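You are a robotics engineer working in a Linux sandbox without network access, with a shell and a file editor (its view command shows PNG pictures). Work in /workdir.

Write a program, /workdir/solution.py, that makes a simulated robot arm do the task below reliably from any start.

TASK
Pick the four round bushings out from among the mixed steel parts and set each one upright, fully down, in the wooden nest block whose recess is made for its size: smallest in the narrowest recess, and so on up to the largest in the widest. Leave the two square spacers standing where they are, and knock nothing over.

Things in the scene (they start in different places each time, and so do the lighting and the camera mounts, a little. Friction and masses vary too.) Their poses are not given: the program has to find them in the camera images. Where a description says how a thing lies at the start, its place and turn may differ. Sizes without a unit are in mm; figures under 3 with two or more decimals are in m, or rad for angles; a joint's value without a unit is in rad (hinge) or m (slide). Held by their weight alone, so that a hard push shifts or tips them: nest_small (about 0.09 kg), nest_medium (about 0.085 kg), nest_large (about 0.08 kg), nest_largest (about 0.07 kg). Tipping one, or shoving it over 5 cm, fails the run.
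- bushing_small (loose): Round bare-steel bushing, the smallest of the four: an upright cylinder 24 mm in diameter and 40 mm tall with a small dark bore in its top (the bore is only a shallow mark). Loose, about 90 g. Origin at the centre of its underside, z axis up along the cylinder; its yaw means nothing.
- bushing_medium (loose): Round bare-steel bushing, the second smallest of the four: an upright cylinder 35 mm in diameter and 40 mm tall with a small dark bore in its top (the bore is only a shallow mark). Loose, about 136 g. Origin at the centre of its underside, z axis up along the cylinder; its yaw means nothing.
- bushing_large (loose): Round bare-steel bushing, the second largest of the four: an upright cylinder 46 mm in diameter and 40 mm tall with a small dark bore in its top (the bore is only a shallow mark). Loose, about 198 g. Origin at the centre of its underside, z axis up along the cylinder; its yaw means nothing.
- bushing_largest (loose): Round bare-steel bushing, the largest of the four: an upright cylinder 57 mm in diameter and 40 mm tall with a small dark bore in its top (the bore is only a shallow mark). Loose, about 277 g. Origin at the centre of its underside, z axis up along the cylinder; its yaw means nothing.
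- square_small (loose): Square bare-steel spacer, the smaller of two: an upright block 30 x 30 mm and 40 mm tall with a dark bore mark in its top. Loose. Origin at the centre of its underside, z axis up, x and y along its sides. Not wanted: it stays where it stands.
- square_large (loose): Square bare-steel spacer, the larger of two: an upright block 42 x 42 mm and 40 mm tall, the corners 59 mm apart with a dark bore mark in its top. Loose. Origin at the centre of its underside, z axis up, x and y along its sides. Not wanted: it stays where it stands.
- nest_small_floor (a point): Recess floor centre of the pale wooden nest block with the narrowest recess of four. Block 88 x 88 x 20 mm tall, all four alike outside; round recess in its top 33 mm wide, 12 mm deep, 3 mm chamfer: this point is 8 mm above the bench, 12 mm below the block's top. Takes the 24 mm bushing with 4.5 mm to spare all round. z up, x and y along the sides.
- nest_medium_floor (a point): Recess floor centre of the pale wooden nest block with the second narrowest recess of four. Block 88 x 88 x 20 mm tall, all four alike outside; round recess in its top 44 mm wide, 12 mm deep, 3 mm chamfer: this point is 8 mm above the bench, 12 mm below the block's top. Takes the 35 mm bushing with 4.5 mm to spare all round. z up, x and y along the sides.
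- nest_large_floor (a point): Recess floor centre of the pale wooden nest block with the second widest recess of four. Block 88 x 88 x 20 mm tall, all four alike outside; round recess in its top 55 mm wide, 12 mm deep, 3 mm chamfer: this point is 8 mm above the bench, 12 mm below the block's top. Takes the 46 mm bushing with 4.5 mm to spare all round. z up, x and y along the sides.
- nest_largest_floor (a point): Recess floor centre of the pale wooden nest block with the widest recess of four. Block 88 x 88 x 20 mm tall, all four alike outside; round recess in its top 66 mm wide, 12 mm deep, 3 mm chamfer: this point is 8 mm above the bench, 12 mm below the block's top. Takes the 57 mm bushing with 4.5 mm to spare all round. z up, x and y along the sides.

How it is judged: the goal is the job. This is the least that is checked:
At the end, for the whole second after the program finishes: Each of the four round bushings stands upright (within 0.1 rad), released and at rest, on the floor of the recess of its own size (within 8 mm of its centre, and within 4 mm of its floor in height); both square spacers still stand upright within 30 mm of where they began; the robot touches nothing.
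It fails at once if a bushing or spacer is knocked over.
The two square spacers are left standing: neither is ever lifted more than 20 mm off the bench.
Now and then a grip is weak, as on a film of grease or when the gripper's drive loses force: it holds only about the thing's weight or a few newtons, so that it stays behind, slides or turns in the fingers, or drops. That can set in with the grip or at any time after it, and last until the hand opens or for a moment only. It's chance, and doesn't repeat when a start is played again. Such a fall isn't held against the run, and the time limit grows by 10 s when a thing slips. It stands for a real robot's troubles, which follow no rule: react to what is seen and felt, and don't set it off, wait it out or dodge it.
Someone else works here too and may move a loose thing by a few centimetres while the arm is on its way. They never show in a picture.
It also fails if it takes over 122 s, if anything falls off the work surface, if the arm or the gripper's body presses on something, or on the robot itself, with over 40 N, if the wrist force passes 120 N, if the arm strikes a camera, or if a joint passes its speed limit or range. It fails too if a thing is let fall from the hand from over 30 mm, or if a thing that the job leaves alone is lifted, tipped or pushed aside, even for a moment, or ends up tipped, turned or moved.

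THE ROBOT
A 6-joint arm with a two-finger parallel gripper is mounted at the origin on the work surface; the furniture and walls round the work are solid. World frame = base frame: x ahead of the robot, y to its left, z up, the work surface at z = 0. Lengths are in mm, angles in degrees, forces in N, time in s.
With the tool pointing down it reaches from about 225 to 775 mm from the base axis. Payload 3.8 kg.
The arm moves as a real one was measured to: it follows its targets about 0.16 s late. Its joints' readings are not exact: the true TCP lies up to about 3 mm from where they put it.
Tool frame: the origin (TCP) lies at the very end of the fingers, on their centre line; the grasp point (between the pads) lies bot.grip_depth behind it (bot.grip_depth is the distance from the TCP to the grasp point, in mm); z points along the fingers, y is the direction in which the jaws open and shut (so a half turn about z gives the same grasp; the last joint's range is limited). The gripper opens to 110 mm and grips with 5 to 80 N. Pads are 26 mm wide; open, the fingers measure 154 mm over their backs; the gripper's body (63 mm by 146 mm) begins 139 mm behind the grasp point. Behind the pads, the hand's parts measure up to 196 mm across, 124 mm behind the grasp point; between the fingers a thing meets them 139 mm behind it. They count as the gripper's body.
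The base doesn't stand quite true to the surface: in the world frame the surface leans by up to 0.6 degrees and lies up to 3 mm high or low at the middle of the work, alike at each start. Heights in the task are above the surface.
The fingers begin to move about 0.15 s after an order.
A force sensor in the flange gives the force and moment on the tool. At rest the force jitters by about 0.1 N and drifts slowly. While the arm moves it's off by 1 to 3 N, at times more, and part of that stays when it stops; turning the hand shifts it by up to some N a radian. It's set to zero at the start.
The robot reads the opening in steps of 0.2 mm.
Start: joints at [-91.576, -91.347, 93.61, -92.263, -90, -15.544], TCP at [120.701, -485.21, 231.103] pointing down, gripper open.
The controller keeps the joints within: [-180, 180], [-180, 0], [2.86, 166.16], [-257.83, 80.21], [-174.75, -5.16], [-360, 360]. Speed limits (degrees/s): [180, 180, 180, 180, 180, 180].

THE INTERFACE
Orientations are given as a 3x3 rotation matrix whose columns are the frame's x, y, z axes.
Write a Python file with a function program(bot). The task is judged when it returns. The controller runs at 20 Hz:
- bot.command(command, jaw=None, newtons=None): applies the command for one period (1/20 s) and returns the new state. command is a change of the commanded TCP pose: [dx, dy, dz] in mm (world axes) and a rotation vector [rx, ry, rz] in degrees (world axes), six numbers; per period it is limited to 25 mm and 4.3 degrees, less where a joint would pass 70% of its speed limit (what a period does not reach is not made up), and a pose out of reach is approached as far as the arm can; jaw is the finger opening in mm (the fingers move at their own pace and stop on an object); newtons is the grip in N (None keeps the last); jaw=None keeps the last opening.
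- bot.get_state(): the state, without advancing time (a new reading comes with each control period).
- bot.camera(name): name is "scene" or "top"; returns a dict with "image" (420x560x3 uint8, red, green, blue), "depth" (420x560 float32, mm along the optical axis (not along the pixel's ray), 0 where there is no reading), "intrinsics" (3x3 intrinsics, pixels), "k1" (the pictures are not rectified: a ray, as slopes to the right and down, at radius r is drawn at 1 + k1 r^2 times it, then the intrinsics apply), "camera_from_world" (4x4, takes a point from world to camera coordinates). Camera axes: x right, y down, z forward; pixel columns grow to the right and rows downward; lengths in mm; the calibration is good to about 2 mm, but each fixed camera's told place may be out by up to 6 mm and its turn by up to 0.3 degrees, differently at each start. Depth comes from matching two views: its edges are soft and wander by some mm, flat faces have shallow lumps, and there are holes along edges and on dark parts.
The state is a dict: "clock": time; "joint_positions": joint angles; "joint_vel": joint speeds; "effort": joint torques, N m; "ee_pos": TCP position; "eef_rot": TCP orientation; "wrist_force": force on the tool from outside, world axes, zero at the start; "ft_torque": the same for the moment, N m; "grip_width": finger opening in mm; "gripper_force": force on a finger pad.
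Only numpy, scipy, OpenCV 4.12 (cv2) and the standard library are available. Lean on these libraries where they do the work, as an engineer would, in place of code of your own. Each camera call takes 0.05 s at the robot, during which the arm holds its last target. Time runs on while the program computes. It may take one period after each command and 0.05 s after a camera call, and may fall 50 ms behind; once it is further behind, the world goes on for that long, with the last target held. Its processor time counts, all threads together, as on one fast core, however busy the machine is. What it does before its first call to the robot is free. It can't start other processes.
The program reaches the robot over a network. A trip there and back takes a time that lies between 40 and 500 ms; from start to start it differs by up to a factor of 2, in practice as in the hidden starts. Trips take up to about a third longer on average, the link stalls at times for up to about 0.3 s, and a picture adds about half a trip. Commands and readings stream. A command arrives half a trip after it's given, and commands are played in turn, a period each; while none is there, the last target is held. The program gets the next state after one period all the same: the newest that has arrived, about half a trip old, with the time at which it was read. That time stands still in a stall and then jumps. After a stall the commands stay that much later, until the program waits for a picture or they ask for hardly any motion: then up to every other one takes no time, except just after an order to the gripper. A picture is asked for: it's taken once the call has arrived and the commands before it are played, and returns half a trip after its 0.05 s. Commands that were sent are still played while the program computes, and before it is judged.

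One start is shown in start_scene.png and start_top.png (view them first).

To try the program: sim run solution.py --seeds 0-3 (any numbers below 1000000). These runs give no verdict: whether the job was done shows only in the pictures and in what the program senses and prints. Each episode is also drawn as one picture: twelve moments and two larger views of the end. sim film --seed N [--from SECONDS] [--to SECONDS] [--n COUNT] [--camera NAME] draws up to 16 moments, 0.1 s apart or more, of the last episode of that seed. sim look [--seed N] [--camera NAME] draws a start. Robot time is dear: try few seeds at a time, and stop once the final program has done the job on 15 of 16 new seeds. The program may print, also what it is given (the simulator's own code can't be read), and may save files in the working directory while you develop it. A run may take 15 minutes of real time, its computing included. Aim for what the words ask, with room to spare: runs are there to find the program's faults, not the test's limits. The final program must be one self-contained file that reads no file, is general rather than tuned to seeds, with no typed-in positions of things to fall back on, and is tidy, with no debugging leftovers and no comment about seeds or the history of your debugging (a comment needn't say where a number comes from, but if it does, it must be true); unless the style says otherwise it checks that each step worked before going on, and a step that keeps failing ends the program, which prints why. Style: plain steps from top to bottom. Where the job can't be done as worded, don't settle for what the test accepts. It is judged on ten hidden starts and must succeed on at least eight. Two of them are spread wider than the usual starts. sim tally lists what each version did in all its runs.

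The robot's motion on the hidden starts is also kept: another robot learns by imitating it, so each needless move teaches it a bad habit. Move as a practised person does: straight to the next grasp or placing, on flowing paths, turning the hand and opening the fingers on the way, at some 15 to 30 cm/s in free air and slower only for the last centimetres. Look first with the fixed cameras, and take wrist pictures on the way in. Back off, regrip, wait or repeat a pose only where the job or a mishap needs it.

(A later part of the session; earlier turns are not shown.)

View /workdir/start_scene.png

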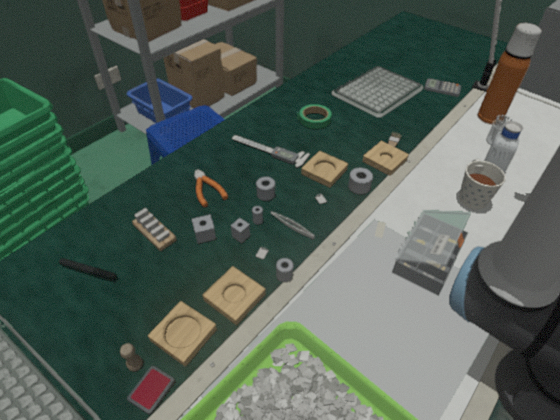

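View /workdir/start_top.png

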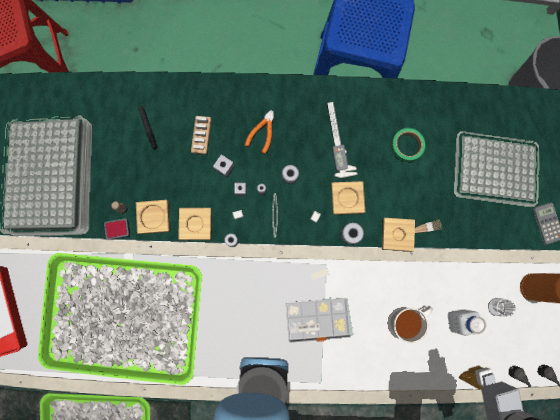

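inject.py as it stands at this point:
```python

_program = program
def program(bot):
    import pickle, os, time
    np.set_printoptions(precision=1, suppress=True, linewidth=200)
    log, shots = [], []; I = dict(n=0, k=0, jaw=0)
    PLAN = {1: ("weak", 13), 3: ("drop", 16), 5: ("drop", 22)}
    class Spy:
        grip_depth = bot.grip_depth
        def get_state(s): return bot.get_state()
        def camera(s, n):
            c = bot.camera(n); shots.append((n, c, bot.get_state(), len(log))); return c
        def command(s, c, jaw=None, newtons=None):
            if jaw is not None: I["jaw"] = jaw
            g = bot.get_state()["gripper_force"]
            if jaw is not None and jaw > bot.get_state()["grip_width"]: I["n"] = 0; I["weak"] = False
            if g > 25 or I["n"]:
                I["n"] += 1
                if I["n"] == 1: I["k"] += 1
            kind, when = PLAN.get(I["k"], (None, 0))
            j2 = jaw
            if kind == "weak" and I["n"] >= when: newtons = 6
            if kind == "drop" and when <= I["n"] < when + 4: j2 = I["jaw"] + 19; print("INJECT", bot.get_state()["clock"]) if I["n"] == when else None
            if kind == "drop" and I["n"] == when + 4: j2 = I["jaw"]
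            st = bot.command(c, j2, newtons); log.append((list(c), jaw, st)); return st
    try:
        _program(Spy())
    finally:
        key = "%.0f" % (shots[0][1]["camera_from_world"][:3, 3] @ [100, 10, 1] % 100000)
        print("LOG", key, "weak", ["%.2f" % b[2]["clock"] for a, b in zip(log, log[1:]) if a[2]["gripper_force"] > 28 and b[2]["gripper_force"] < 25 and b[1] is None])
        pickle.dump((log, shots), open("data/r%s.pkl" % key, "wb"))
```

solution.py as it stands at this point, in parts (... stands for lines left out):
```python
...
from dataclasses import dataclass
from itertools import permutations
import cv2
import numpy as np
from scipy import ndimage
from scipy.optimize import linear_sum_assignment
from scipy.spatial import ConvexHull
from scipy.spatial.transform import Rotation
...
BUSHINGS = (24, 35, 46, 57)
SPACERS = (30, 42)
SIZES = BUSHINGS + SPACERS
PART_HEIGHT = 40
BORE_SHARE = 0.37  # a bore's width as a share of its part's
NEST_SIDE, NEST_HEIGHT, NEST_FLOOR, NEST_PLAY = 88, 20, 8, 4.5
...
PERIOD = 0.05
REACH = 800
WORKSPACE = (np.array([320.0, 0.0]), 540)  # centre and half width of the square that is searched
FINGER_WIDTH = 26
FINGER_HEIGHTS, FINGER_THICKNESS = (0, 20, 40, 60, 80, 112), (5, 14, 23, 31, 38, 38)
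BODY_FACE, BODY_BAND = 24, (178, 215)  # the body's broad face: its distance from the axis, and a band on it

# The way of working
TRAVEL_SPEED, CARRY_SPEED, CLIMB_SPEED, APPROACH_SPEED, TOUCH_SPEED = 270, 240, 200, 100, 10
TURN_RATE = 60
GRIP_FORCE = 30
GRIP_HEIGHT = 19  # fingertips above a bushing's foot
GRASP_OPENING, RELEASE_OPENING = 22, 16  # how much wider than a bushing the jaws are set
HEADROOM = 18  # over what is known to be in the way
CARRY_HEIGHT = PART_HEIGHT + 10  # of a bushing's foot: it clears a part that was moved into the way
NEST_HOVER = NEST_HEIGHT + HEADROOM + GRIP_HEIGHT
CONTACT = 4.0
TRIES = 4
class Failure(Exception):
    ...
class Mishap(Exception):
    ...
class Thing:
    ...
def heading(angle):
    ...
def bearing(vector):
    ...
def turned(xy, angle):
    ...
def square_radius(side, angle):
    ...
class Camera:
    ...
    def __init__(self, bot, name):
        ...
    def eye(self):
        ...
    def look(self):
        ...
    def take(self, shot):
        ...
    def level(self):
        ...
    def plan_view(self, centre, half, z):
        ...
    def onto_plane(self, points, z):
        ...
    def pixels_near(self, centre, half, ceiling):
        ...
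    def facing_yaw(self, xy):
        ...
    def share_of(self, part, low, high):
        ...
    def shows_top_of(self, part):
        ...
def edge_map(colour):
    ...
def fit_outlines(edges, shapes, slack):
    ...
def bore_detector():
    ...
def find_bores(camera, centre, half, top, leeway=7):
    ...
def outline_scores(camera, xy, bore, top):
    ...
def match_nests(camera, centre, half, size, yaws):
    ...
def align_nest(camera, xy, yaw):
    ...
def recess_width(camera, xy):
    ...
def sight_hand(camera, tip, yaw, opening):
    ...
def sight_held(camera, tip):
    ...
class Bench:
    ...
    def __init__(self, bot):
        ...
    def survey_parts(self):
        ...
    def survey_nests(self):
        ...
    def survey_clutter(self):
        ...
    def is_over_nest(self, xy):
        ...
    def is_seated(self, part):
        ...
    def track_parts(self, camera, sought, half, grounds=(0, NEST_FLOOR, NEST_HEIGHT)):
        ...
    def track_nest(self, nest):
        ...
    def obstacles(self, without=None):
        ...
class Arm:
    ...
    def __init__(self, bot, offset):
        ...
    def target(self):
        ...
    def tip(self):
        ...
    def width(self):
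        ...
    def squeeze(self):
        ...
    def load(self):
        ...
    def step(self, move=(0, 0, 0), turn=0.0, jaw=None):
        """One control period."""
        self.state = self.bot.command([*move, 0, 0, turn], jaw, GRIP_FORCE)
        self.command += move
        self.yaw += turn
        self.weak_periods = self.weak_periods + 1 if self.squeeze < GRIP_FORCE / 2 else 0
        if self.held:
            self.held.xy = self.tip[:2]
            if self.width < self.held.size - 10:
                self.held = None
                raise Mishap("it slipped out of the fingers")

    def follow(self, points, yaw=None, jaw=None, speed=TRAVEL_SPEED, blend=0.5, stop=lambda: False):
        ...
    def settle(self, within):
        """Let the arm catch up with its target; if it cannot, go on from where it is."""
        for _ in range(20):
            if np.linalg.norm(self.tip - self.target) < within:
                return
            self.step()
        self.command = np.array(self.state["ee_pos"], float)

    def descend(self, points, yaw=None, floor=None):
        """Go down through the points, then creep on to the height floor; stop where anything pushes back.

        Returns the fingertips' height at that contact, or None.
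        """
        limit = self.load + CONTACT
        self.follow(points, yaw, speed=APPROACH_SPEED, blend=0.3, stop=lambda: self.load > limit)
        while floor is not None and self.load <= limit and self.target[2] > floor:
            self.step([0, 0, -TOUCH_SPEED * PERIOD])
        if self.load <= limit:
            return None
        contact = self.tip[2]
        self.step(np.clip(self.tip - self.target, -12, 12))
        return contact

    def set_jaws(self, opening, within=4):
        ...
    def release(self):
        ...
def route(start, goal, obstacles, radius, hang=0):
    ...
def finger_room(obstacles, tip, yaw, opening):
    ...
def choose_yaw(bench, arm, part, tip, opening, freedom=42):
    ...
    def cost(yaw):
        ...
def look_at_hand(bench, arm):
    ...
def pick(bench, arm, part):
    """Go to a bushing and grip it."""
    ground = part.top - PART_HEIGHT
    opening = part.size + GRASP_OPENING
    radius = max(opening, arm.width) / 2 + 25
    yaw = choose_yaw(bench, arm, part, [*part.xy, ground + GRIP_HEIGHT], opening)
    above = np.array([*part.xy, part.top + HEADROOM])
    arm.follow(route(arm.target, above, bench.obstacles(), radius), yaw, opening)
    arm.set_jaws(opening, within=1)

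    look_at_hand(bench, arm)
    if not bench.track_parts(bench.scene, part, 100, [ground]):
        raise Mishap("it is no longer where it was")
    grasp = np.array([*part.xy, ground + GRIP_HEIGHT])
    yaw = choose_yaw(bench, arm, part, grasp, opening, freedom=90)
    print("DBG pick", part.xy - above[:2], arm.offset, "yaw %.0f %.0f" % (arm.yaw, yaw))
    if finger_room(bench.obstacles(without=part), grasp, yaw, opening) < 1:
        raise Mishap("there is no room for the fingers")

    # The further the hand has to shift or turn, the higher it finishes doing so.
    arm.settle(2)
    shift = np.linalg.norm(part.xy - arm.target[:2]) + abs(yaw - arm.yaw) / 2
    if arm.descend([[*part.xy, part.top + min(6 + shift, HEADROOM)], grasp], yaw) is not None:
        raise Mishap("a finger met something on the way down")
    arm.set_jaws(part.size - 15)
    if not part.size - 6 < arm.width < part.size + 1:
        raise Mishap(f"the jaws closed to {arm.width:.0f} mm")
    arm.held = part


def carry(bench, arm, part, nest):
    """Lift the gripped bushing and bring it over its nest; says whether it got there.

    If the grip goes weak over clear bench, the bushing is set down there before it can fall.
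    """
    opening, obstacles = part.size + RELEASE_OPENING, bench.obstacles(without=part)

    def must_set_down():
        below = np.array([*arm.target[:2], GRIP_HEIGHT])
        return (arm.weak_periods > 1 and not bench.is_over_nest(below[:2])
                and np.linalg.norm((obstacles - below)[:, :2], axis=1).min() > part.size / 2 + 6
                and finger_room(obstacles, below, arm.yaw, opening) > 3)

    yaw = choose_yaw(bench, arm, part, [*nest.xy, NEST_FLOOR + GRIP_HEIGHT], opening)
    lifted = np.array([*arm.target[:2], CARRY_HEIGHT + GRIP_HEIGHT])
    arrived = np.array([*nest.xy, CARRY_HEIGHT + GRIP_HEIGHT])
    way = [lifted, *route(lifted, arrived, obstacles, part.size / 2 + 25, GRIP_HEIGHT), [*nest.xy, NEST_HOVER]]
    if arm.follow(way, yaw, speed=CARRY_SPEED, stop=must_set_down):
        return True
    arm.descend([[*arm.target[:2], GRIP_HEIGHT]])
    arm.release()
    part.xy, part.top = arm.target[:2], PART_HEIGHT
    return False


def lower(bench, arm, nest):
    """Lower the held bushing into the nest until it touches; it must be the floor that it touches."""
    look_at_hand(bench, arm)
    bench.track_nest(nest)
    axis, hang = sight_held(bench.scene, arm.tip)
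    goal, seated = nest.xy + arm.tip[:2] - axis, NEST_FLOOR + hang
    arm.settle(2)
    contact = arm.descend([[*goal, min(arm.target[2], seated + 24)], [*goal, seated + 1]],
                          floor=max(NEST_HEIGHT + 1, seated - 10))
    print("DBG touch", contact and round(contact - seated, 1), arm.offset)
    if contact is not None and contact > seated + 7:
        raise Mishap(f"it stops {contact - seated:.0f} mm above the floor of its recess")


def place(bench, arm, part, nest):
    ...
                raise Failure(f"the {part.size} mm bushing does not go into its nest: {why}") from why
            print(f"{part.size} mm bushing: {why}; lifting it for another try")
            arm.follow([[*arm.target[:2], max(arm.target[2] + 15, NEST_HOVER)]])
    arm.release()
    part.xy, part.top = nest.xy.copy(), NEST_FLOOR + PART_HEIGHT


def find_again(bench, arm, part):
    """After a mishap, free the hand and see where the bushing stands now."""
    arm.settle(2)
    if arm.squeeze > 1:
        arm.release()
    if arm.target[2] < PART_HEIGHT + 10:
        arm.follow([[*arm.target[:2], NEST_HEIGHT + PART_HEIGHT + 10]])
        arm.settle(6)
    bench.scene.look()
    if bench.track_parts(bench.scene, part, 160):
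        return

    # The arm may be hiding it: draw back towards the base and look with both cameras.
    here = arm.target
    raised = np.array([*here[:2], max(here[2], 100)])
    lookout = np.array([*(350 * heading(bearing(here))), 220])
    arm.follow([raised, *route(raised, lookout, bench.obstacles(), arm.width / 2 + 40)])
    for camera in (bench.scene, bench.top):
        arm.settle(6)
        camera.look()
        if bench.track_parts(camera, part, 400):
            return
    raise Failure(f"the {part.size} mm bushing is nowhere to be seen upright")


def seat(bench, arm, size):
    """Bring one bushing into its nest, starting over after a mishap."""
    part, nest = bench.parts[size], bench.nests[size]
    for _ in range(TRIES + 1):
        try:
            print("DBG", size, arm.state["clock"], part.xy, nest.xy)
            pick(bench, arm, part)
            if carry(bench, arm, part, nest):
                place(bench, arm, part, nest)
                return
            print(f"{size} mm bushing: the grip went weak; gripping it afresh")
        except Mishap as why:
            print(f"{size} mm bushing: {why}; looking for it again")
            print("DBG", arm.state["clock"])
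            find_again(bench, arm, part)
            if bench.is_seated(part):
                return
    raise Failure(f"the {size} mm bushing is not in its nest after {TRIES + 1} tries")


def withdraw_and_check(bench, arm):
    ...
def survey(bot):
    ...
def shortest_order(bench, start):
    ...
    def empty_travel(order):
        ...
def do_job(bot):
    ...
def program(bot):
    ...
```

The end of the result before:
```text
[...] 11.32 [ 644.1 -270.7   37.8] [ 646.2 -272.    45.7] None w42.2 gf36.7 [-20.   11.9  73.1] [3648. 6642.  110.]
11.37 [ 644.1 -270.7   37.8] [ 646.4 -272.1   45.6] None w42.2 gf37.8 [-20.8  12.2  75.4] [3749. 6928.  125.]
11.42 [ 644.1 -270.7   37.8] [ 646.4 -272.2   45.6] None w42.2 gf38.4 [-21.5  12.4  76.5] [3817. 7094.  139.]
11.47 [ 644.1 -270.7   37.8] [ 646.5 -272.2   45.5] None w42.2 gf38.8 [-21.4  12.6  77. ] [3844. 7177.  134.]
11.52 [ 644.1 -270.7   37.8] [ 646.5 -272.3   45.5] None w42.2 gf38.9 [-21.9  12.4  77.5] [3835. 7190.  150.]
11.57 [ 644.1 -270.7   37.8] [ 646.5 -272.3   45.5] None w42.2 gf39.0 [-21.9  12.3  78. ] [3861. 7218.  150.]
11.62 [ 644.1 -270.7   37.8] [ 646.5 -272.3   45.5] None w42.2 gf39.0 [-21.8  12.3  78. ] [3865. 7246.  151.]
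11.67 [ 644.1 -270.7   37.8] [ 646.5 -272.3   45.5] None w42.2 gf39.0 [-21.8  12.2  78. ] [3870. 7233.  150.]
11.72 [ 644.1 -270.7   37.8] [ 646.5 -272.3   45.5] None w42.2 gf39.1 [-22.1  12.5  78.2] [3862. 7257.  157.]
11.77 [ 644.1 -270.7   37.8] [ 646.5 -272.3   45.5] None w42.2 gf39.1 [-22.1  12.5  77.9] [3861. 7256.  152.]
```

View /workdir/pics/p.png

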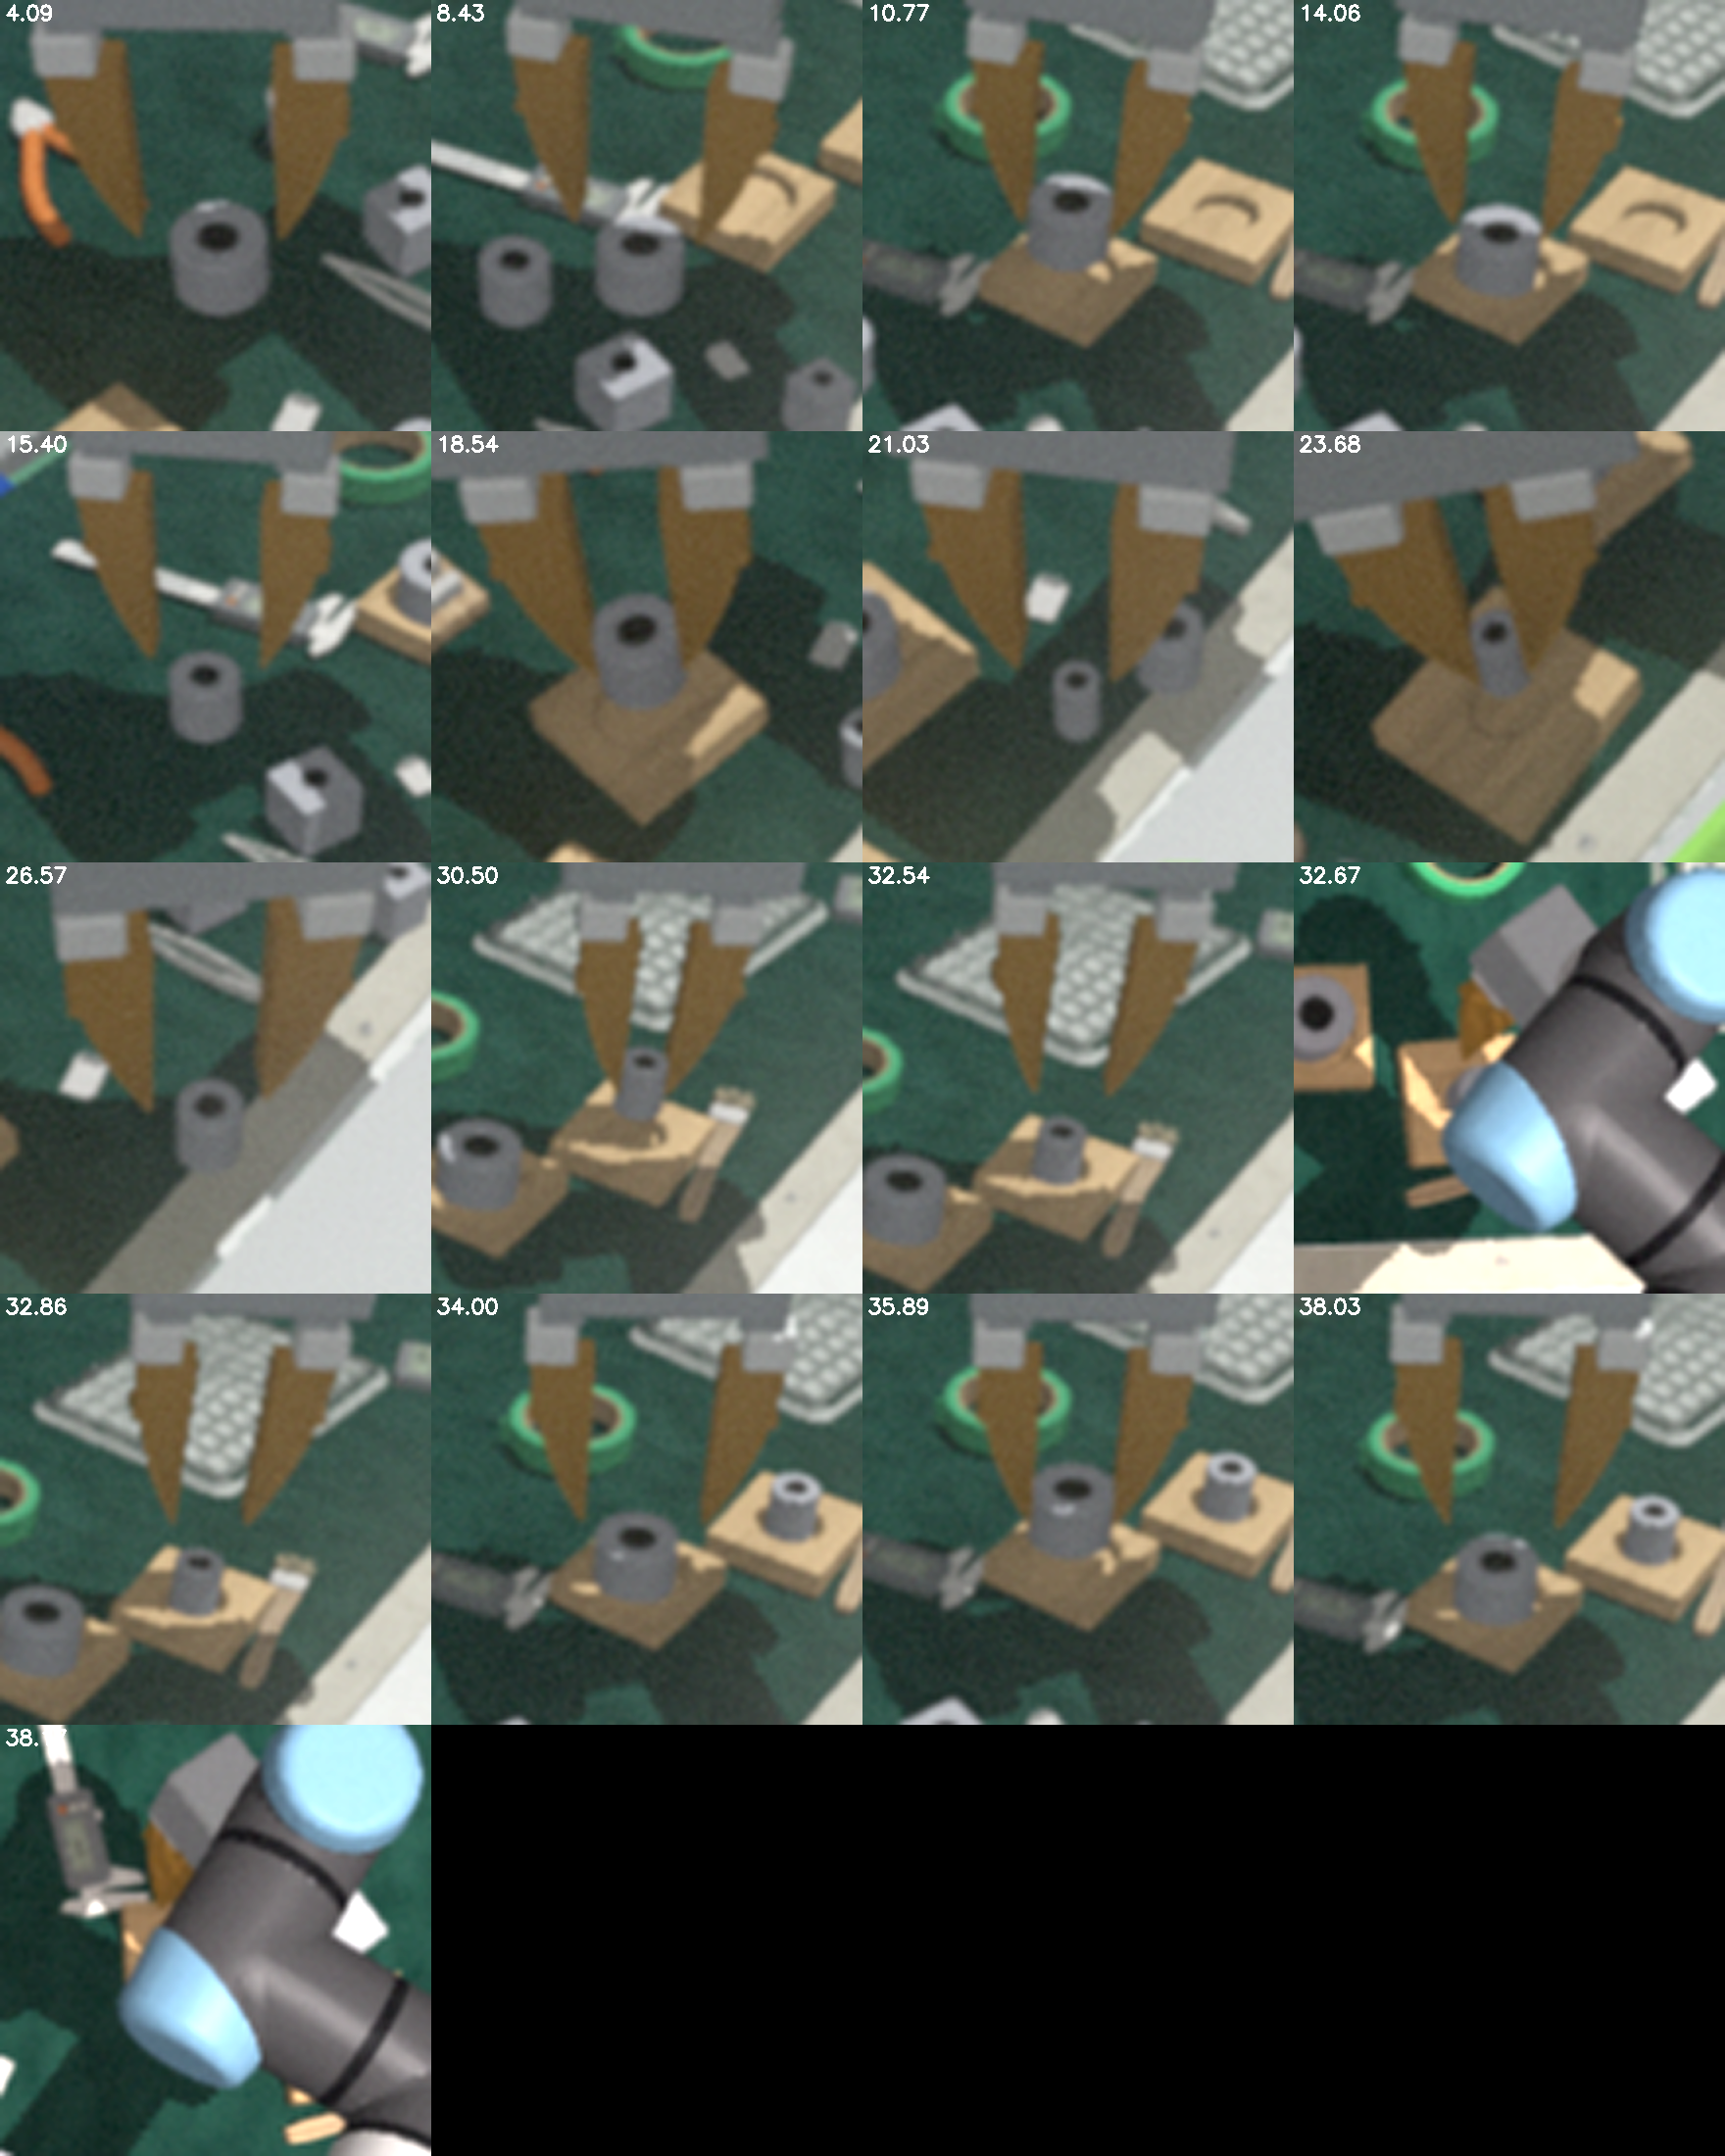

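```bash
cd /workdir; python3 - <<'E'
s=open('solution.py').read()
def rep(a,b):
    global s
    assert s.count(a)>=1,a
    s=s.replace(a,b)
rep("TRAVEL_SPEED, CARRY_SPEED, CLIMB_SPEED, APPROACH_SPEED, TOUCH_SPEED = 270, 240, 200, 100, 10","TRAVEL_SPEED, CARRY_SPEED, CLIMB_SPEED = 270, 240, 200\nAPPROACH_SPEED, INSERT_SPEED, TOUCH_SPEED = 100, 55, 10")
rep('''            if self.width < self.held.size - 10:
                self.held = None
''','''            if self.width < self.held.size - 8:
                # The closed fingers must not come down on top of the fallen bushing.
                self.held = None
                self.step([0, 0, np.clip(self.tip[2] - self.target[2] + 8, 0, 22)])
''')
rep("def descend(self, points, yaw=None, floor=None):","def descend(self, points, speed, yaw=None, floor=None):")
rep("speed=APPROACH_SPEED, blend=0.3","speed=speed, blend=0.3")
rep("grasp], yaw) is not None","grasp], APPROACH_SPEED, yaw) is not None")
rep("GRIP_HEIGHT]])\n    arm.release()","GRIP_HEIGHT]], APPROACH_SPEED)\n    arm.release()")
rep("[*goal, seated + 1]],\n","[*goal, seated + 1]], INSERT_SPEED,\n")
rep('''            find_again(bench, arm, part)
            if bench.is_seated(part):
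                return
''','''            find_again(bench, arm, part)
''')
rep('''starting over after a mishap."""''','''starting over after a mishap.

    One that has fallen into its recess is set down afresh too, as it may be leaning on the rim.
    """''')
rep("    if arm.target[2] < PART_HEIGHT + 10:\n        arm.follow([[*arm.target[:2], NEST_HEIGHT + PART_HEIGHT + 10]])","    clear = NEST_HEIGHT + PART_HEIGHT + 10\n    if arm.target[2] < clear - 5:\n        arm.follow([[*arm.target[:2], clear]])")
open('solution.py','w').write(s)
E
sed -i 's/PLAN = .*/PLAN = {1: ("drop", 999), 2: ("drop", 999), 4: ("drop", 999)}/; s/            kind, when = PLAN.get(I\["k"\], (None, 0))/            kind, when = PLAN.get(I["k"], (None, 0))\n            if kind and when == 999 and I["n"] > 5 and I["jaw"] > 15 and shots[-1][3] >= len(log) - 1 and g > 25: PLAN[I["k"]] = (kind, I["n"]); when = I["n"]/; s/when + 4/when + 2/g' inject.py; cat solution.py inject.py > dev.py; sim run dev.py --seeds 16-17 | grep -v -E "DBG (end)"
```

```text
seed 16: ran (40.35 s, 0.49 s of it while the program computed)
  peaks (forces smoothed over 0.04 s; joint_speed as a share of its limit): {'wrist_N': 26.04, 'joint_speed': 0.22}; upsets: ['bushing_small was moved 20 mm at 3.3 s']
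  printed:
    DBG 46 0.6417 [498.3   4.9] [ 530. -222.]
    DBG pick [-0.7  1.1] [0.9 3.5 0. ] yaw 22 22
    DBG nest [1.  0.3] -1.5
    DBG held [ 0.4 -0.5] slide -0.4
    INJECT 6.45
    46 mm bushing: it slipped out of the fingers; looking for it again
    DBG 6.9
    DBG 46 9.425 [ 535.9 -221. ] [ 530. -222.]
    DBG pick [-0.9  2.3] [1.3 4.3 0. ] yaw 22 22
    DBG nest [6. 2.] -3.0
    DBG held [0.7 0.6] slide 0.5
    INJECT 13.0833
    46 mm bushing: it slipped out of the fingers; looking for it again
    DBG 13.5333
    DBG 46 14.3333 [ 530.5 -223.5] [ 536. -220.]
    DBG pick [-0.1 -0. ] [1.3 4.4 0. ] yaw 22 22
    DBG nest [-5.7 -3.3] 1.5
    DBG held [0.6 0.8] slide 0.7
    DBG touch 0.1 [1.6 3.9 0. ]
    DBG 57 18.5583 [693.4 -60.6] [639.3 308. ]
    DBG pick [-0.8  0.7] [1.2 3.5 0. ] yaw 32 32
    DBG nest [-0.7  0.7] 0.0
    DBG held [ 0.3 -0.9] slide -1.3
    DBG touch -0.3 [1.3 4.2 0. ]
    DBG 35 25.0083 [705.6  42.3] [521.3 200. ]
    DBG pick [-0.1  0.2] [1.9 6.4 0. ] yaw 58 58
    DBG nest [0.3 0.7] 1.5
    DBG held [-0.7  2.3] slide 3.4
    DBG touch 0.3 [2.3 4.7 0. ]
    DBG 24 31.0667 [629.7 204.6] [ 557.  -346.3]
    DBG pick [19.7 -3.8] [-0.4  5.5  0. ] yaw 58 58
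    DBG nest [-0.7  1. ] -1.5
    DBG held [-0.3  4.2] slide 3.1
    DBG touch 1.2 [2.4 4.4 0. ]
    Done: the four bushings are in their nests.
    LOG 4802 weak ['6.70', '13.33']
seed 17: ran (37.54 s, 0.19 s of it while the program computed)
  peaks (forces smoothed over 0.04 s; joint_speed as a share of its limit): {'wrist_N': 16.25, 'joint_speed': 0.2}
  printed:
    DBG 57 0.4917 [508.3 -81.7] [514. 303.]
    DBG pick [-0.7  0.4] [4.5 4.7 0. ] yaw 18 18
    57 mm bushing: it slipped out of the fingers; looking for it again
    DBG 5.0167
    DBG 57 5.3167 [510.2 -78.9] [514. 303.]
    DBG pick [-0.1 -1.1] [4.9 6.1 0. ] yaw 20 20
    DBG nest [0.3 0.7] 0.0
    DBG held [1.6 0.4] slide 0.7
    INJECT 9.9833
    57 mm bushing: it slipped out of the fingers; looking for it again
    DBG 10.4833
    DBG 57 11.3333 [507.5 299.7] [514. 303.]
    DBG pick [-0.1  0. ] [1.5 6.2 0. ] yaw 48 48
    DBG nest [-4.7 -5.3] 0.0
    DBG held [ 0.8 -0.2] slide -0.4
    DBG touch 0.2 [1.5 6.  0. ]
    DBG 24 15.9083 [503.1 104.1] [ 525.3 -313.7]
    DBG pick [-0.1  0.4] [2.9 6.5 0. ] yaw 46 46
    DBG nest [1.3 0.7] 0.0
    DBG held [-0.1  0.2] slide 0.2
    DBG touch 1.0 [5.3 6.2 0. ]
    DBG 35 22.65 [ 671. -124.] [ 643.7 -263.7]
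    DBG pick [-0.4  0.8] [4.1 5.6 0. ] yaw 32 32
    DBG nest [-0.3  0.7] 0.0
    DBG held [-0.5  0.4] slide 0.3
    DBG touch 0.5 [6.2 6.1 0. ]
    DBG 46 28.45 [606.7 -60.3] [659.  276.3]
    DBG pick [-0.9  0.8] [4.6 4.4 0. ] yaw 42 42
    DBG nest [-0.7  1.3] 0.0
    DBG held [ 0.6 -1.8] slide -2.4
    DBG touch -0.4 [1.4 5.6 0. ]
    Done: the four bushings are in their nests.
    LOG 6080 weak ['4.57', '10.23']
seed 16 drawn, picture: /workdir/pics/film_33_16.png
seed 17 drawn, picture: /workdir/pics/film_33_17.png
2 run
```

```bash
cd /workdir; cp solution.py old/with_dbg.py; sed -i '/print("DBG/d' solution.py; grep -n DBG solution.py; awk 'length>120{print FILENAME": "FNR}' solution.py; python3 -m pyflakes solution.py 2>/dev/null; wc -l solution.py; sed -n 1,50p solution.py; sed -n '/^def sight_hand/,$p' solution.py
```

```text
solution.py: 411
795 solution.py
"""Set four round bushings into the wooden nests of their size.

Positions are kept in a bench frame: x and y as the scene camera sees them, z the
height above the bench. The cameras' places are known less exactly than the bushings
fit, so before every grasp and every placing the scene camera measures the hand and
its target in one picture. Lengths are in mm, angles in degrees, forces in N.
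"""
from dataclasses import dataclass
from itertools import permutations

import cv2
import numpy as np
from scipy import ndimage
from scipy.optimize import linear_sum_assignment
from scipy.spatial import ConvexHull
from scipy.spatial.transform import Rotation

cv2.setNumThreads(1)

# The things
BUSHINGS = (24, 35, 46, 57)
SPACERS = (30, 42)
SIZES = BUSHINGS + SPACERS
PART_HEIGHT = 40
BORE_SHARE = 0.37  # a bore's width as a share of its part's
NEST_SIDE, NEST_HEIGHT, NEST_FLOOR, NEST_PLAY = 88, 20, 8, 4.5

# The robot. Heights on the hand count from the fingertips.
PERIOD = 0.05
REACH = 800
WORKSPACE = (np.array([320.0, 0.0]), 540)  # centre and half width of the square that is searched
FINGER_WIDTH = 26
FINGER_HEIGHTS, FINGER_THICKNESS = (0, 20, 40, 60, 80, 112), (5, 14, 23, 31, 38, 38)
BODY_FACE, BODY_BAND = 24, (178, 215)  # the body's broad face: its distance from the axis, and a band on it

# The way of working
TRAVEL_SPEED, CARRY_SPEED, CLIMB_SPEED = 270, 240, 200
APPROACH_SPEED, INSERT_SPEED, TOUCH_SPEED = 100, 55, 10
TURN_RATE = 60
GRIP_FORCE = 30
GRIP_HEIGHT = 19  # fingertips above a bushing's foot
GRASP_OPENING, RELEASE_OPENING = 22, 16  # how much wider than a bushing the jaws are set
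HEADROOM = 18  # over what is known to be in the way
CARRY_HEIGHT = PART_HEIGHT + 10  # of a bushing's foot: it clears a part that was moved into the way
NEST_HOVER = NEST_HEIGHT + HEADROOM + GRIP_HEIGHT
CONTACT = 4.0
TRIES = 4


class Failure(Exception):
def sight_hand(camera, tip, yaw, opening):
    """Where the hand's axis is in the picture, given fingertips near tip.

    The depth of the body's broad face gives its distance, the fingers' outlines its place across the view.
    """
    jaws, front = heading(yaw), heading(yaw + 90)
    front *= np.sign(front @ (camera.eye - tip)[:2])
    points = camera.points[camera.pixels_near(tip[:2], 90, tip[2] + BODY_BAND[1])] - tip
    ahead = points[:, :2] @ front - BODY_FACE
    face = ahead[(abs(ahead) < 22) & (abs(points[:, :2] @ jaws) < 55) & (points[:, 2] > BODY_BAND[0])]
    if len(face) < 60:
        raise Mishap("the scene camera does not show the hand where it should be")
    xy = tip[:2] + np.median(face) * front

    slack, plane = 16, tip[2] + 60
    fingers = []
    for side in (-1, 1):
        corners = [[*(xy + side * (opening / 2 + out) * jaws + edge * FINGER_WIDTH / 2 * front), tip[2] + up]
                   for up, thickness in zip(FINGER_HEIGHTS, FINGER_THICKNESS)
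                   for out in (0, thickness) for edge in (-1, 1)]
        fingers.append(camera.onto_plane(corners, plane) - xy)
    colour, _ = camera.plan_view(xy, int(np.abs(fingers).max()) + 2 + slack, plane)
    _, shift = fit_outlines(edge_map(colour), fingers, slack)
    across = heading(camera.facing_yaw(xy))
    return xy + jaws * (shift @ across) / (jaws @ across)


def sight_held(camera, tip):
    """Where the held bushing's axis is, and how far its foot hangs below the fingertips."""
    top = tip[2] - GRIP_HEIGHT + PART_HEIGHT
    view = heading(camera.facing_yaw(tip[:2]) - 90)
    for bore, _ in find_bores(camera, tip[:2], 50, top - 6, leeway=20):
        # The bore lies on this ray: at the height it was gripped at, or, if it has slid, on the hand's axis.
        ray = np.array([*bore, top - 6]) - camera.eye
        as_gripped = camera.onto_plane(camera.eye + ray, top)
        on_axis = camera.eye + ray * ((tip - camera.eye)[:2] @ view) / (ray[:2] @ view)
        slide = top - on_axis[2]
        if np.linalg.norm(on_axis[:2] - tip[:2]) < 6 and -14 < slide < PART_HEIGHT - GRIP_HEIGHT + 4:
            if np.linalg.norm(as_gripped - on_axis[:2]) < 5.5:
                return (as_gripped + on_axis[:2]) / 2, GRIP_HEIGHT
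            return on_axis[:2], GRIP_HEIGHT + slide
    return tip[:2], GRIP_HEIGHT


class Bench:
    """What stands on the bench, as the two cameras last saw it."""

    def __init__(self, bot):
        self.top, self.scene = Camera(bot, "top"), Camera(bot, "scene")
        self.parts, self.disagreement = self.survey_parts()
        self.top.pose[:2, 3] += self.disagreement
        self.top.points[..., :2] += self.disagreement
        self.nests = self.survey_nests()
        self.clutter = self.survey_clutter()

    def survey_parts(self):
        """Find the six parts and tell them apart; also say how far the cameras disagree on their places."""
        from_side, from_above = ([(xy, *outline_scores(camera, xy, bore, PART_HEIGHT))
                                  for xy, bore in find_bores(camera, *WORKSPACE, PART_HEIGHT, leeway=10)]
                                 for camera in (self.scene, self.top))
        from_side, from_above = ([item for item in items if item[1].max() > 0.15] for items in (from_side, from_above))
        found, shifts = [], []
        for xy, scores, yaws in from_side:
            for index, (twin, twin_scores, _) in enumerate(from_above):
                if np.linalg.norm(xy - twin) < 28:
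                    scores = scores + twin_scores
                    shifts.append(xy - twin)
                    del from_above[index]
                    break
            found.append((xy, scores, yaws))
        if len(found) + len(from_above) < len(SIZES) or len(shifts) < 3:
            raise Mishap("the six steel parts are not all to be seen")
        disagreement = np.median(shifts, axis=0)
        found += [(xy + disagreement, scores, yaws) for xy, scores, yaws in from_above]
        parts = {}
        for index, kind in zip(*linear_sum_assignment([item[1] for item in found], maximize=True)):
            xy, scores, yaws = found[index]
            if scores[kind] < 0.25:
                raise Mishap(f"nothing looks like the {SIZES[kind]} mm part")
            parts[SIZES[kind]] = Thing(SIZES[kind], xy, PART_HEIGHT, yaws[kind])
        return parts, disagreement

    def survey_nests(self):
        """Find the four nests and rank them by the width of their recesses."""
        matches = match_nests(self.top, *WORKSPACE, np.mean(BUSHINGS), range(0, 90, 10))[:len(BUSHINGS)]
        if len(matches) < len(BUSHINGS):
            raise Mishap(f"only {len(matches)} of the four nests are to be seen")
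        found = []
        for rough, turn in matches:
            from_above, turn = align_nest(self.top, rough, turn)
            xy, turn = align_nest(self.scene, from_above, turn)
            found.append((2 * recess_width(self.top, from_above) + recess_width(self.scene, xy), xy, turn))
        found.sort(key=lambda item: item[0])
        return {size: Thing(size, xy, NEST_HEIGHT, turn) for size, (_, xy, turn) in zip(BUSHINGS, found)}

    def survey_clutter(self):
        """Points on everything else that rises from the bench, short of the robot."""
        height, patch = np.nan_to_num(self.top.height), np.ones((3, 3), np.uint8)
        low, high = cv2.erode(height, patch), cv2.dilate(height, patch)
        points = self.top.points[(low > 10) & (low < 200) & (high - low < 30)][::2]
        for part in self.parts.values():
            points = points[np.linalg.norm(points[:, :2] - part.xy, axis=1) > 0.71 * part.size + 8]
        for nest in self.nests.values():
            points = points[abs(turned(points[:, :2] - nest.xy, nest.yaw)).max(axis=1) > NEST_SIDE / 2 + 8]
        # Thin rims and caps read too low, so tall things get a wider berth.
        points[:, 2] = np.minimum(1.3 * points[:, 2], 200)
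        return points

    def is_over_nest(self, xy):
        return any(abs(turned(xy - nest.xy, nest.yaw)).max() < NEST_SIDE / 2 for nest in self.nests.values())

    def is_seated(self, part):
        return (part.top == NEST_FLOOR + PART_HEIGHT
                and np.linalg.norm(part.xy - self.nests[part.size].xy) < NEST_PLAY + 3)

    def track_parts(self, camera, sought, half, grounds=(0, NEST_FLOOR, NEST_HEIGHT)):
        """Update the parts seen upright within half of the sought one's place; says whether it is among them."""
        may_have_left = [part for part in self.parts.values() if part is sought or camera.share_of(part, -99, -15) > 0.3]
        sightings = []
        for ground in grounds:
            top = ground + PART_HEIGHT
            for xy, bore in find_bores(camera, sought.xy, half, top):
                if self.is_over_nest(xy) != (ground > 0):
                    continue
                scores, yaws = outline_scores(camera, xy, bore, top)
                for part, score, yaw in zip(map(self.parts.get, SIZES), scores, yaws):
                    in_place = np.linalg.norm(xy - part.xy) < 6 and score > 0
                    if in_place or (part in may_have_left and score > max(0.15, scores.max() - 0.05)):
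                        sightings.append((score + in_place, part, xy, top, yaw))
        seen = []
        for _, part, xy, top, yaw in sorted(sightings, key=lambda item: -item[0]):
            if part not in seen and all(np.linalg.norm(xy - other.xy) > 20 for other in seen):
                part.xy, part.top, part.yaw = xy, top, yaw
                seen.append(part)
        return sought in seen or camera.shows_top_of(sought)

    def track_nest(self, nest):
        """Update a nest if the scene picture shows that it has been shifted."""
        matches = match_nests(self.scene, nest.xy, 51, nest.size, nest.yaw + np.array([0, -10, 10]))
        if not matches:
            raise Mishap("its nest is not to be seen")
        xy, yaw = align_nest(self.scene, *matches[0])
        if np.linalg.norm(xy - nest.xy) > 3:
            nest.xy, nest.yaw = xy, yaw

    def obstacles(self, without=None):
        """Points on the upper edges of all that the hand must keep clear of."""
        angles, points = np.arange(0, 360, 7.5), [self.clutter]
        edges = [(nest, square_radius(NEST_SIDE, angles)) for nest in self.nests.values()]
        edges += [(part, square_radius(part.size, angles) if part.size in SPACERS else part.size / 2)
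                  for part in self.parts.values() if part is not without]
        for thing, radius in edges:
            xy = thing.xy + (radius * heading(angles + thing.yaw)).T
            points.append(np.column_stack([xy, np.full(len(xy), thing.top)]))
        return np.vstack(points)


# ---------------------------------------------------------------- moving

class Arm:
    """The hand, pointing down, steered in the bench frame."""

    def __init__(self, bot, offset):
        self.bot, self.state = bot, bot.get_state()
        self.offset = np.array([*offset, 0.0])  # from the robot's own frame to the bench frame
        self.command = np.array(self.state["ee_pos"], float)
        self.yaw = bearing(np.asarray(self.state["eef_rot"])[:, 1])
        self.held = None  # the bushing in the hand
        self.weak_periods = 0  # for how long the fingers have pressed with less than half their force

    @property
    def target(self):
        return self.command + self.offset

    @property
    def tip(self):
        return self.state["ee_pos"] + self.offset

    @property
    def width(self):
        return self.state["grip_width"]

    @property
    def squeeze(self):
        return self.state["gripper_force"]

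    @property
    def load(self):
        return self.state["wrist_force"][2]

    def step(self, move=(0, 0, 0), turn=0.0, jaw=None):
        """One control period."""
        self.state = self.bot.command([*move, 0, 0, turn], jaw, GRIP_FORCE)
        self.command += move
        self.yaw += turn
        self.weak_periods = self.weak_periods + 1 if self.squeeze < GRIP_FORCE / 2 else 0
        if self.held:
            self.held.xy = self.tip[:2]
            if self.width < self.held.size - 8:
                # The closed fingers must not come down on top of the fallen bushing.
                self.held = None
                self.step([0, 0, np.clip(self.tip[2] - self.target[2] + 8, 0, 22)])
                raise Mishap("it slipped out of the fingers")

    def follow(self, points, yaw=None, jaw=None, speed=TRAVEL_SPEED, blend=0.5, stop=lambda: False):
        """Flow through the points, turning to yaw and setting the jaws on the way sideways.

        Corners are rounded over blend seconds. Returns False if stop() ends the move early.
        """
        path = np.vstack([self.target, *points])
        legs = np.diff(path, axis=0)
        sideways = np.linalg.norm(legs[:, :2], axis=1) + 1e-6
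        turns = (0 if yaw is None else yaw - self.yaw) * sideways / sideways.sum()
        times = np.max([np.linalg.norm(legs, axis=1) / speed, abs(legs[:, 2]) / CLIMB_SPEED,
                        abs(turns) / TURN_RATE], axis=0)
        times = np.cumsum([0, *times + 1e-6])
        poses = np.column_stack([path, np.cumsum([0, *turns])])
        ticks = np.arange(0, times[-1] + PERIOD, PERIOD)
        steps = np.diff([np.interp(ticks, times, values) for values in poses.T], axis=1)
        window = np.hanning(round(blend / PERIOD) + 1)[1:-1]
        steps = np.array([np.convolve(values, window / window.sum()) for values in steps]).T
        for count, step in enumerate(steps):
            clear = np.linalg.norm(self.target[:2] - path[0, :2]) > 10 or count > 0.6 * len(steps)
            self.step(step[:3], step[3], jaw if clear else None)
            if stop():
                return False
        return True

    def settle(self, within):
        """Let the arm catch up with its target; if it cannot, go on from where it is."""
        for _ in range(20):
            if np.linalg.norm(self.tip - self.target) < within:
                return
            self.step()
        self.command = np.array(self.state["ee_pos"], float)

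    def descend(self, points, speed, yaw=None, floor=None):
        """Go down through the points, then creep on to the height floor; stop where anything pushes back.

        Returns the fingertips' height at that contact, or None.
        """
        limit = self.load + CONTACT
        self.follow(points, yaw, speed=speed, blend=0.3, stop=lambda: self.load > limit)
        while floor is not None and self.load <= limit and self.target[2] > floor:
            self.step([0, 0, -TOUCH_SPEED * PERIOD])
        if self.load <= limit:
            return None
        contact = self.tip[2]
        self.step(np.clip(self.tip - self.target, -12, 12))
        return contact

    def set_jaws(self, opening, within=4):
        """Move the fingers until they have the opening or grip something."""
        for _ in range(30):
            before = self.width
            if abs(before - opening) < within:
                return
            self.step(jaw=opening)
            if opening < self.width and self.squeeze > 1 and abs(self.width - before) < 0.5:
                return

    def release(self):
        """Open the fingers just clear of what they grip."""
        self.held = None
        self.set_jaws(min(self.width + RELEASE_OPENING, 110))


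def route(start, goal, obstacles, radius, hang=0):
    """The lowest way without dips from start to goal, for a hand of this radius with hang below its tips."""
    length, direction = np.linalg.norm((goal - start)[:2]), bearing(goal - start)
    if length < 1:
        return [goal]
    along, aside = turned(obstacles[:, :2] - start[:2], direction).T
    span = np.sqrt(np.maximum(radius ** 2 - aside ** 2, 0))
    near = (span > 0) & (along + span > 0) & (along - span < length)
    heights = obstacles[near, 2] + hang + HEADROOM
    profile = [np.column_stack([np.clip(along[near] + side * span[near], 0, length), heights]) for side in (-1, 1)]
    profile = np.vstack([[[0, -100], [length, -100], [0, start[2]], [length, goal[2]]], *profile])
    corners = profile[ConvexHull(profile).vertices]
    corners = corners[corners[:, 1] > -100]
    return [[*(start[:2] + s * heading(direction)), z] for s, z in corners[corners[:, 0].argsort()]] + [goal]


def finger_room(obstacles, tip, yaw, opening):
    """How far the fingers, with their tips at tip, stay from the nearest obstacle."""
    points = obstacles[obstacles[:, 2] > tip[2] - 3] - tip
    along, aside = abs(turned(points[:, :2], yaw)).T
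    backs = opening / 2 + np.interp(points[:, 2], FINGER_HEIGHTS, FINGER_THICKNESS)
    return np.hypot(np.maximum(along - backs, 0), np.maximum(aside - FINGER_WIDTH / 2, 0)).min(initial=np.inf)


def choose_yaw(bench, arm, part, tip, opening, freedom=42):
    """A jaw direction at tip with room for the fingers, a view between them and little turning."""
    facing = bench.scene.facing_yaw(tip[:2])
    facing += 180 * np.round((arm.yaw - facing) / 180)
    obstacles = bench.obstacles(without=part)
    obstacles = obstacles[np.linalg.norm(obstacles[:, :2] - tip[:2], axis=1) < 150]

    def cost(yaw):
        return (15 * max(10 - finger_room(obstacles, tip, yaw, opening), 0)
                + max(abs(yaw - facing) - 10, 0) + 0.3 * abs(yaw - arm.yaw))

    yaws = arm.yaw + np.arange(-180, 180, 2)
    return min(yaws[abs(yaws - facing) <= freedom], key=cost)


# ---------------------------------------------------------------- the job

def look_at_hand(bench, arm):
    """Take a scene picture and learn from it where the hand really is."""
    arm.settle(6)
    bench.scene.look()
    arm.state = arm.bot.get_state()
    arm.offset[:2] += sight_hand(bench.scene, arm.tip, arm.yaw, arm.width) - arm.tip[:2]


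def pick(bench, arm, part):
    """Go to a bushing and grip it."""
    ground = part.top - PART_HEIGHT
    opening = part.size + GRASP_OPENING
    radius = max(opening, arm.width) / 2 + 25
    yaw = choose_yaw(bench, arm, part, [*part.xy, ground + GRIP_HEIGHT], opening)
    above = np.array([*part.xy, part.top + HEADROOM])
    arm.follow(route(arm.target, above, bench.obstacles(), radius), yaw, opening)
    arm.set_jaws(opening, within=1)

    look_at_hand(bench, arm)
    if not bench.track_parts(bench.scene, part, 100, [ground]):
        raise Mishap("it is no longer where it was")
    grasp = np.array([*part.xy, ground + GRIP_HEIGHT])
    yaw = choose_yaw(bench, arm, part, grasp, opening, freedom=90)
    if finger_room(bench.obstacles(without=part), grasp, yaw, opening) < 1:
        raise Mishap("there is no room for the fingers")

    # The further the hand has to shift or turn, the higher it finishes doing so.
    arm.settle(2)
    shift = np.linalg.norm(part.xy - arm.target[:2]) + abs(yaw - arm.yaw) / 2
    if arm.descend([[*part.xy, part.top + min(6 + shift, HEADROOM)], grasp], APPROACH_SPEED, yaw) is not None:
        raise Mishap("a finger met something on the way down")
    arm.set_jaws(part.size - 15)
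    if not part.size - 6 < arm.width < part.size + 1:
        raise Mishap(f"the jaws closed to {arm.width:.0f} mm")
    arm.held = part


def carry(bench, arm, part, nest):
    """Lift the gripped bushing and bring it over its nest; says whether it got there.

    If the grip goes weak over clear bench, the bushing is set down there before it can fall.
    """
    opening, obstacles = part.size + RELEASE_OPENING, bench.obstacles(without=part)

    def must_set_down():
        below = np.array([*arm.target[:2], GRIP_HEIGHT])
        return (arm.weak_periods > 1 and not bench.is_over_nest(below[:2])
                and np.linalg.norm((obstacles - below)[:, :2], axis=1).min() > part.size / 2 + 6
                and finger_room(obstacles, below, arm.yaw, opening) > 3)

    yaw = choose_yaw(bench, arm, part, [*nest.xy, NEST_FLOOR + GRIP_HEIGHT], opening)
    lifted = np.array([*arm.target[:2], CARRY_HEIGHT + GRIP_HEIGHT])
    arrived = np.array([*nest.xy, CARRY_HEIGHT + GRIP_HEIGHT])
    way = [lifted, *route(lifted, arrived, obstacles, part.size / 2 + 25, GRIP_HEIGHT), [*nest.xy, NEST_HOVER]]
    if arm.follow(way, yaw, speed=CARRY_SPEED, stop=must_set_down):
        return True
    arm.descend([[*arm.target[:2], GRIP_HEIGHT]], APPROACH_SPEED)
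    arm.release()
    part.xy, part.top = arm.target[:2], PART_HEIGHT
    return False


def lower(bench, arm, nest):
    """Lower the held bushing into the nest until it touches; it must be the floor that it touches."""
    look_at_hand(bench, arm)
    bench.track_nest(nest)
    axis, hang = sight_held(bench.scene, arm.tip)
    goal, seated = nest.xy + arm.tip[:2] - axis, NEST_FLOOR + hang
    arm.settle(2)
    contact = arm.descend([[*goal, min(arm.target[2], seated + 24)], [*goal, seated + 1]], INSERT_SPEED,
                          floor=max(NEST_HEIGHT + 1, seated - 10))
    if contact is not None and contact > seated + 7:
        raise Mishap(f"it stops {contact - seated:.0f} mm above the floor of its recess")


def place(bench, arm, part, nest):
    """Set the held bushing down in the nest and let go."""
    for attempt in range(TRIES):
        try:
            lower(bench, arm, nest)
            break
        except Mishap as why:
            if not arm.held:
                raise
            if attempt == TRIES - 1:
                raise Failure(f"the {part.size} mm bushing does not go into its nest: {why}") from why
            print(f"{part.size} mm bushing: {why}; lifting it for another try")
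            arm.follow([[*arm.target[:2], max(arm.target[2] + 15, NEST_HOVER)]])
    arm.release()
    part.xy, part.top = nest.xy.copy(), NEST_FLOOR + PART_HEIGHT


def find_again(bench, arm, part):
    """After a mishap, free the hand and see where the bushing stands now."""
    arm.settle(2)
    if arm.squeeze > 1:
        arm.release()
    clear = NEST_HEIGHT + PART_HEIGHT + 10
    if arm.target[2] < clear - 5:
        arm.follow([[*arm.target[:2], clear]])
        arm.settle(6)
    bench.scene.look()
    if bench.track_parts(bench.scene, part, 160):
        return

    # The arm may be hiding it: draw back towards the base and look with both cameras.
    here = arm.target
    raised = np.array([*here[:2], max(here[2], 100)])
    lookout = np.array([*(350 * heading(bearing(here))), 220])
    arm.follow([raised, *route(raised, lookout, bench.obstacles(), arm.width / 2 + 40)])
    for camera in (bench.scene, bench.top):
        arm.settle(6)
        camera.look()
        if bench.track_parts(camera, part, 400):
            return
    raise Failure(f"the {part.size} mm bushing is nowhere to be seen upright")


def seat(bench, arm, size):
    """Bring one bushing into its nest, starting over after a mishap.

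    One that has fallen into its recess is set down afresh too, as it may be leaning on the rim.
    """
    part, nest = bench.parts[size], bench.nests[size]
    for _ in range(TRIES + 1):
        try:
            pick(bench, arm, part)
            if carry(bench, arm, part, nest):
                place(bench, arm, part, nest)
                return
            print(f"{size} mm bushing: the grip went weak; gripping it afresh")
        except Mishap as why:
            print(f"{size} mm bushing: {why}; looking for it again")
            find_again(bench, arm, part)
    raise Failure(f"the {size} mm bushing is not in its nest after {TRIES + 1} tries")


def withdraw_and_check(bench, arm):
    """Lift the hand clear and return the bushings that a camera should see in their nests but does not."""
    arm.follow([[*arm.target[:2], max(arm.target[2], NEST_FLOOR + PART_HEIGHT + 40)]])
    arm.settle(6)
    bushings = [bench.parts[size] for size in BUSHINGS]
    confirmed, in_view = set(), set()
    for camera in (bench.scene, bench.top):
        camera.look()
        for part in bushings:
            if part not in confirmed:
                if bench.track_parts(camera, part, 45, [NEST_FLOOR]) and bench.is_seated(part):
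                    confirmed.add(part)
                elif camera.share_of(part, -99, 15) > 0.9:
                    in_view.add(part)
    return [part for part in bushings if part in in_view - confirmed]


def survey(bot):
    for _ in range(TRIES):
        try:
            return Bench(bot)
        except Mishap as why:
            print(f"first look: {why}")
    raise Failure("the parts and nests cannot all be found")


def shortest_order(bench, start):
    """The order of the bushings that needs the least travel."""
    def empty_travel(order):
        stops = [start] + [bench.nests[size].xy for size in order]
        return sum(np.linalg.norm(bench.parts[size].xy - stop) for size, stop in zip(order, stops))
    return min(permutations(BUSHINGS), key=empty_travel)


def do_job(bot):
    bench = survey(bot)
    arm = Arm(bot, bench.disagreement / 2)
    for size in shortest_order(bench, arm.target[:2]):
        seat(bench, arm, size)
    for _ in range(TRIES):
        astray = withdraw_and_check(bench, arm)
        if not astray:
            return
        for part in astray:
            print(f"{part.size} mm bushing: not seen in its nest; looking for it again")
            find_again(bench, arm, part)
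            if not bench.is_seated(part):
                seat(bench, arm, part.size)
    raise Failure("the bushings cannot all be seen in their nests")


def program(bot):
    try:
        do_job(bot)
        print("Done: the four bushings are in their nests.")
    except Failure as why:
        print(f"Stopped: {why}.")
```

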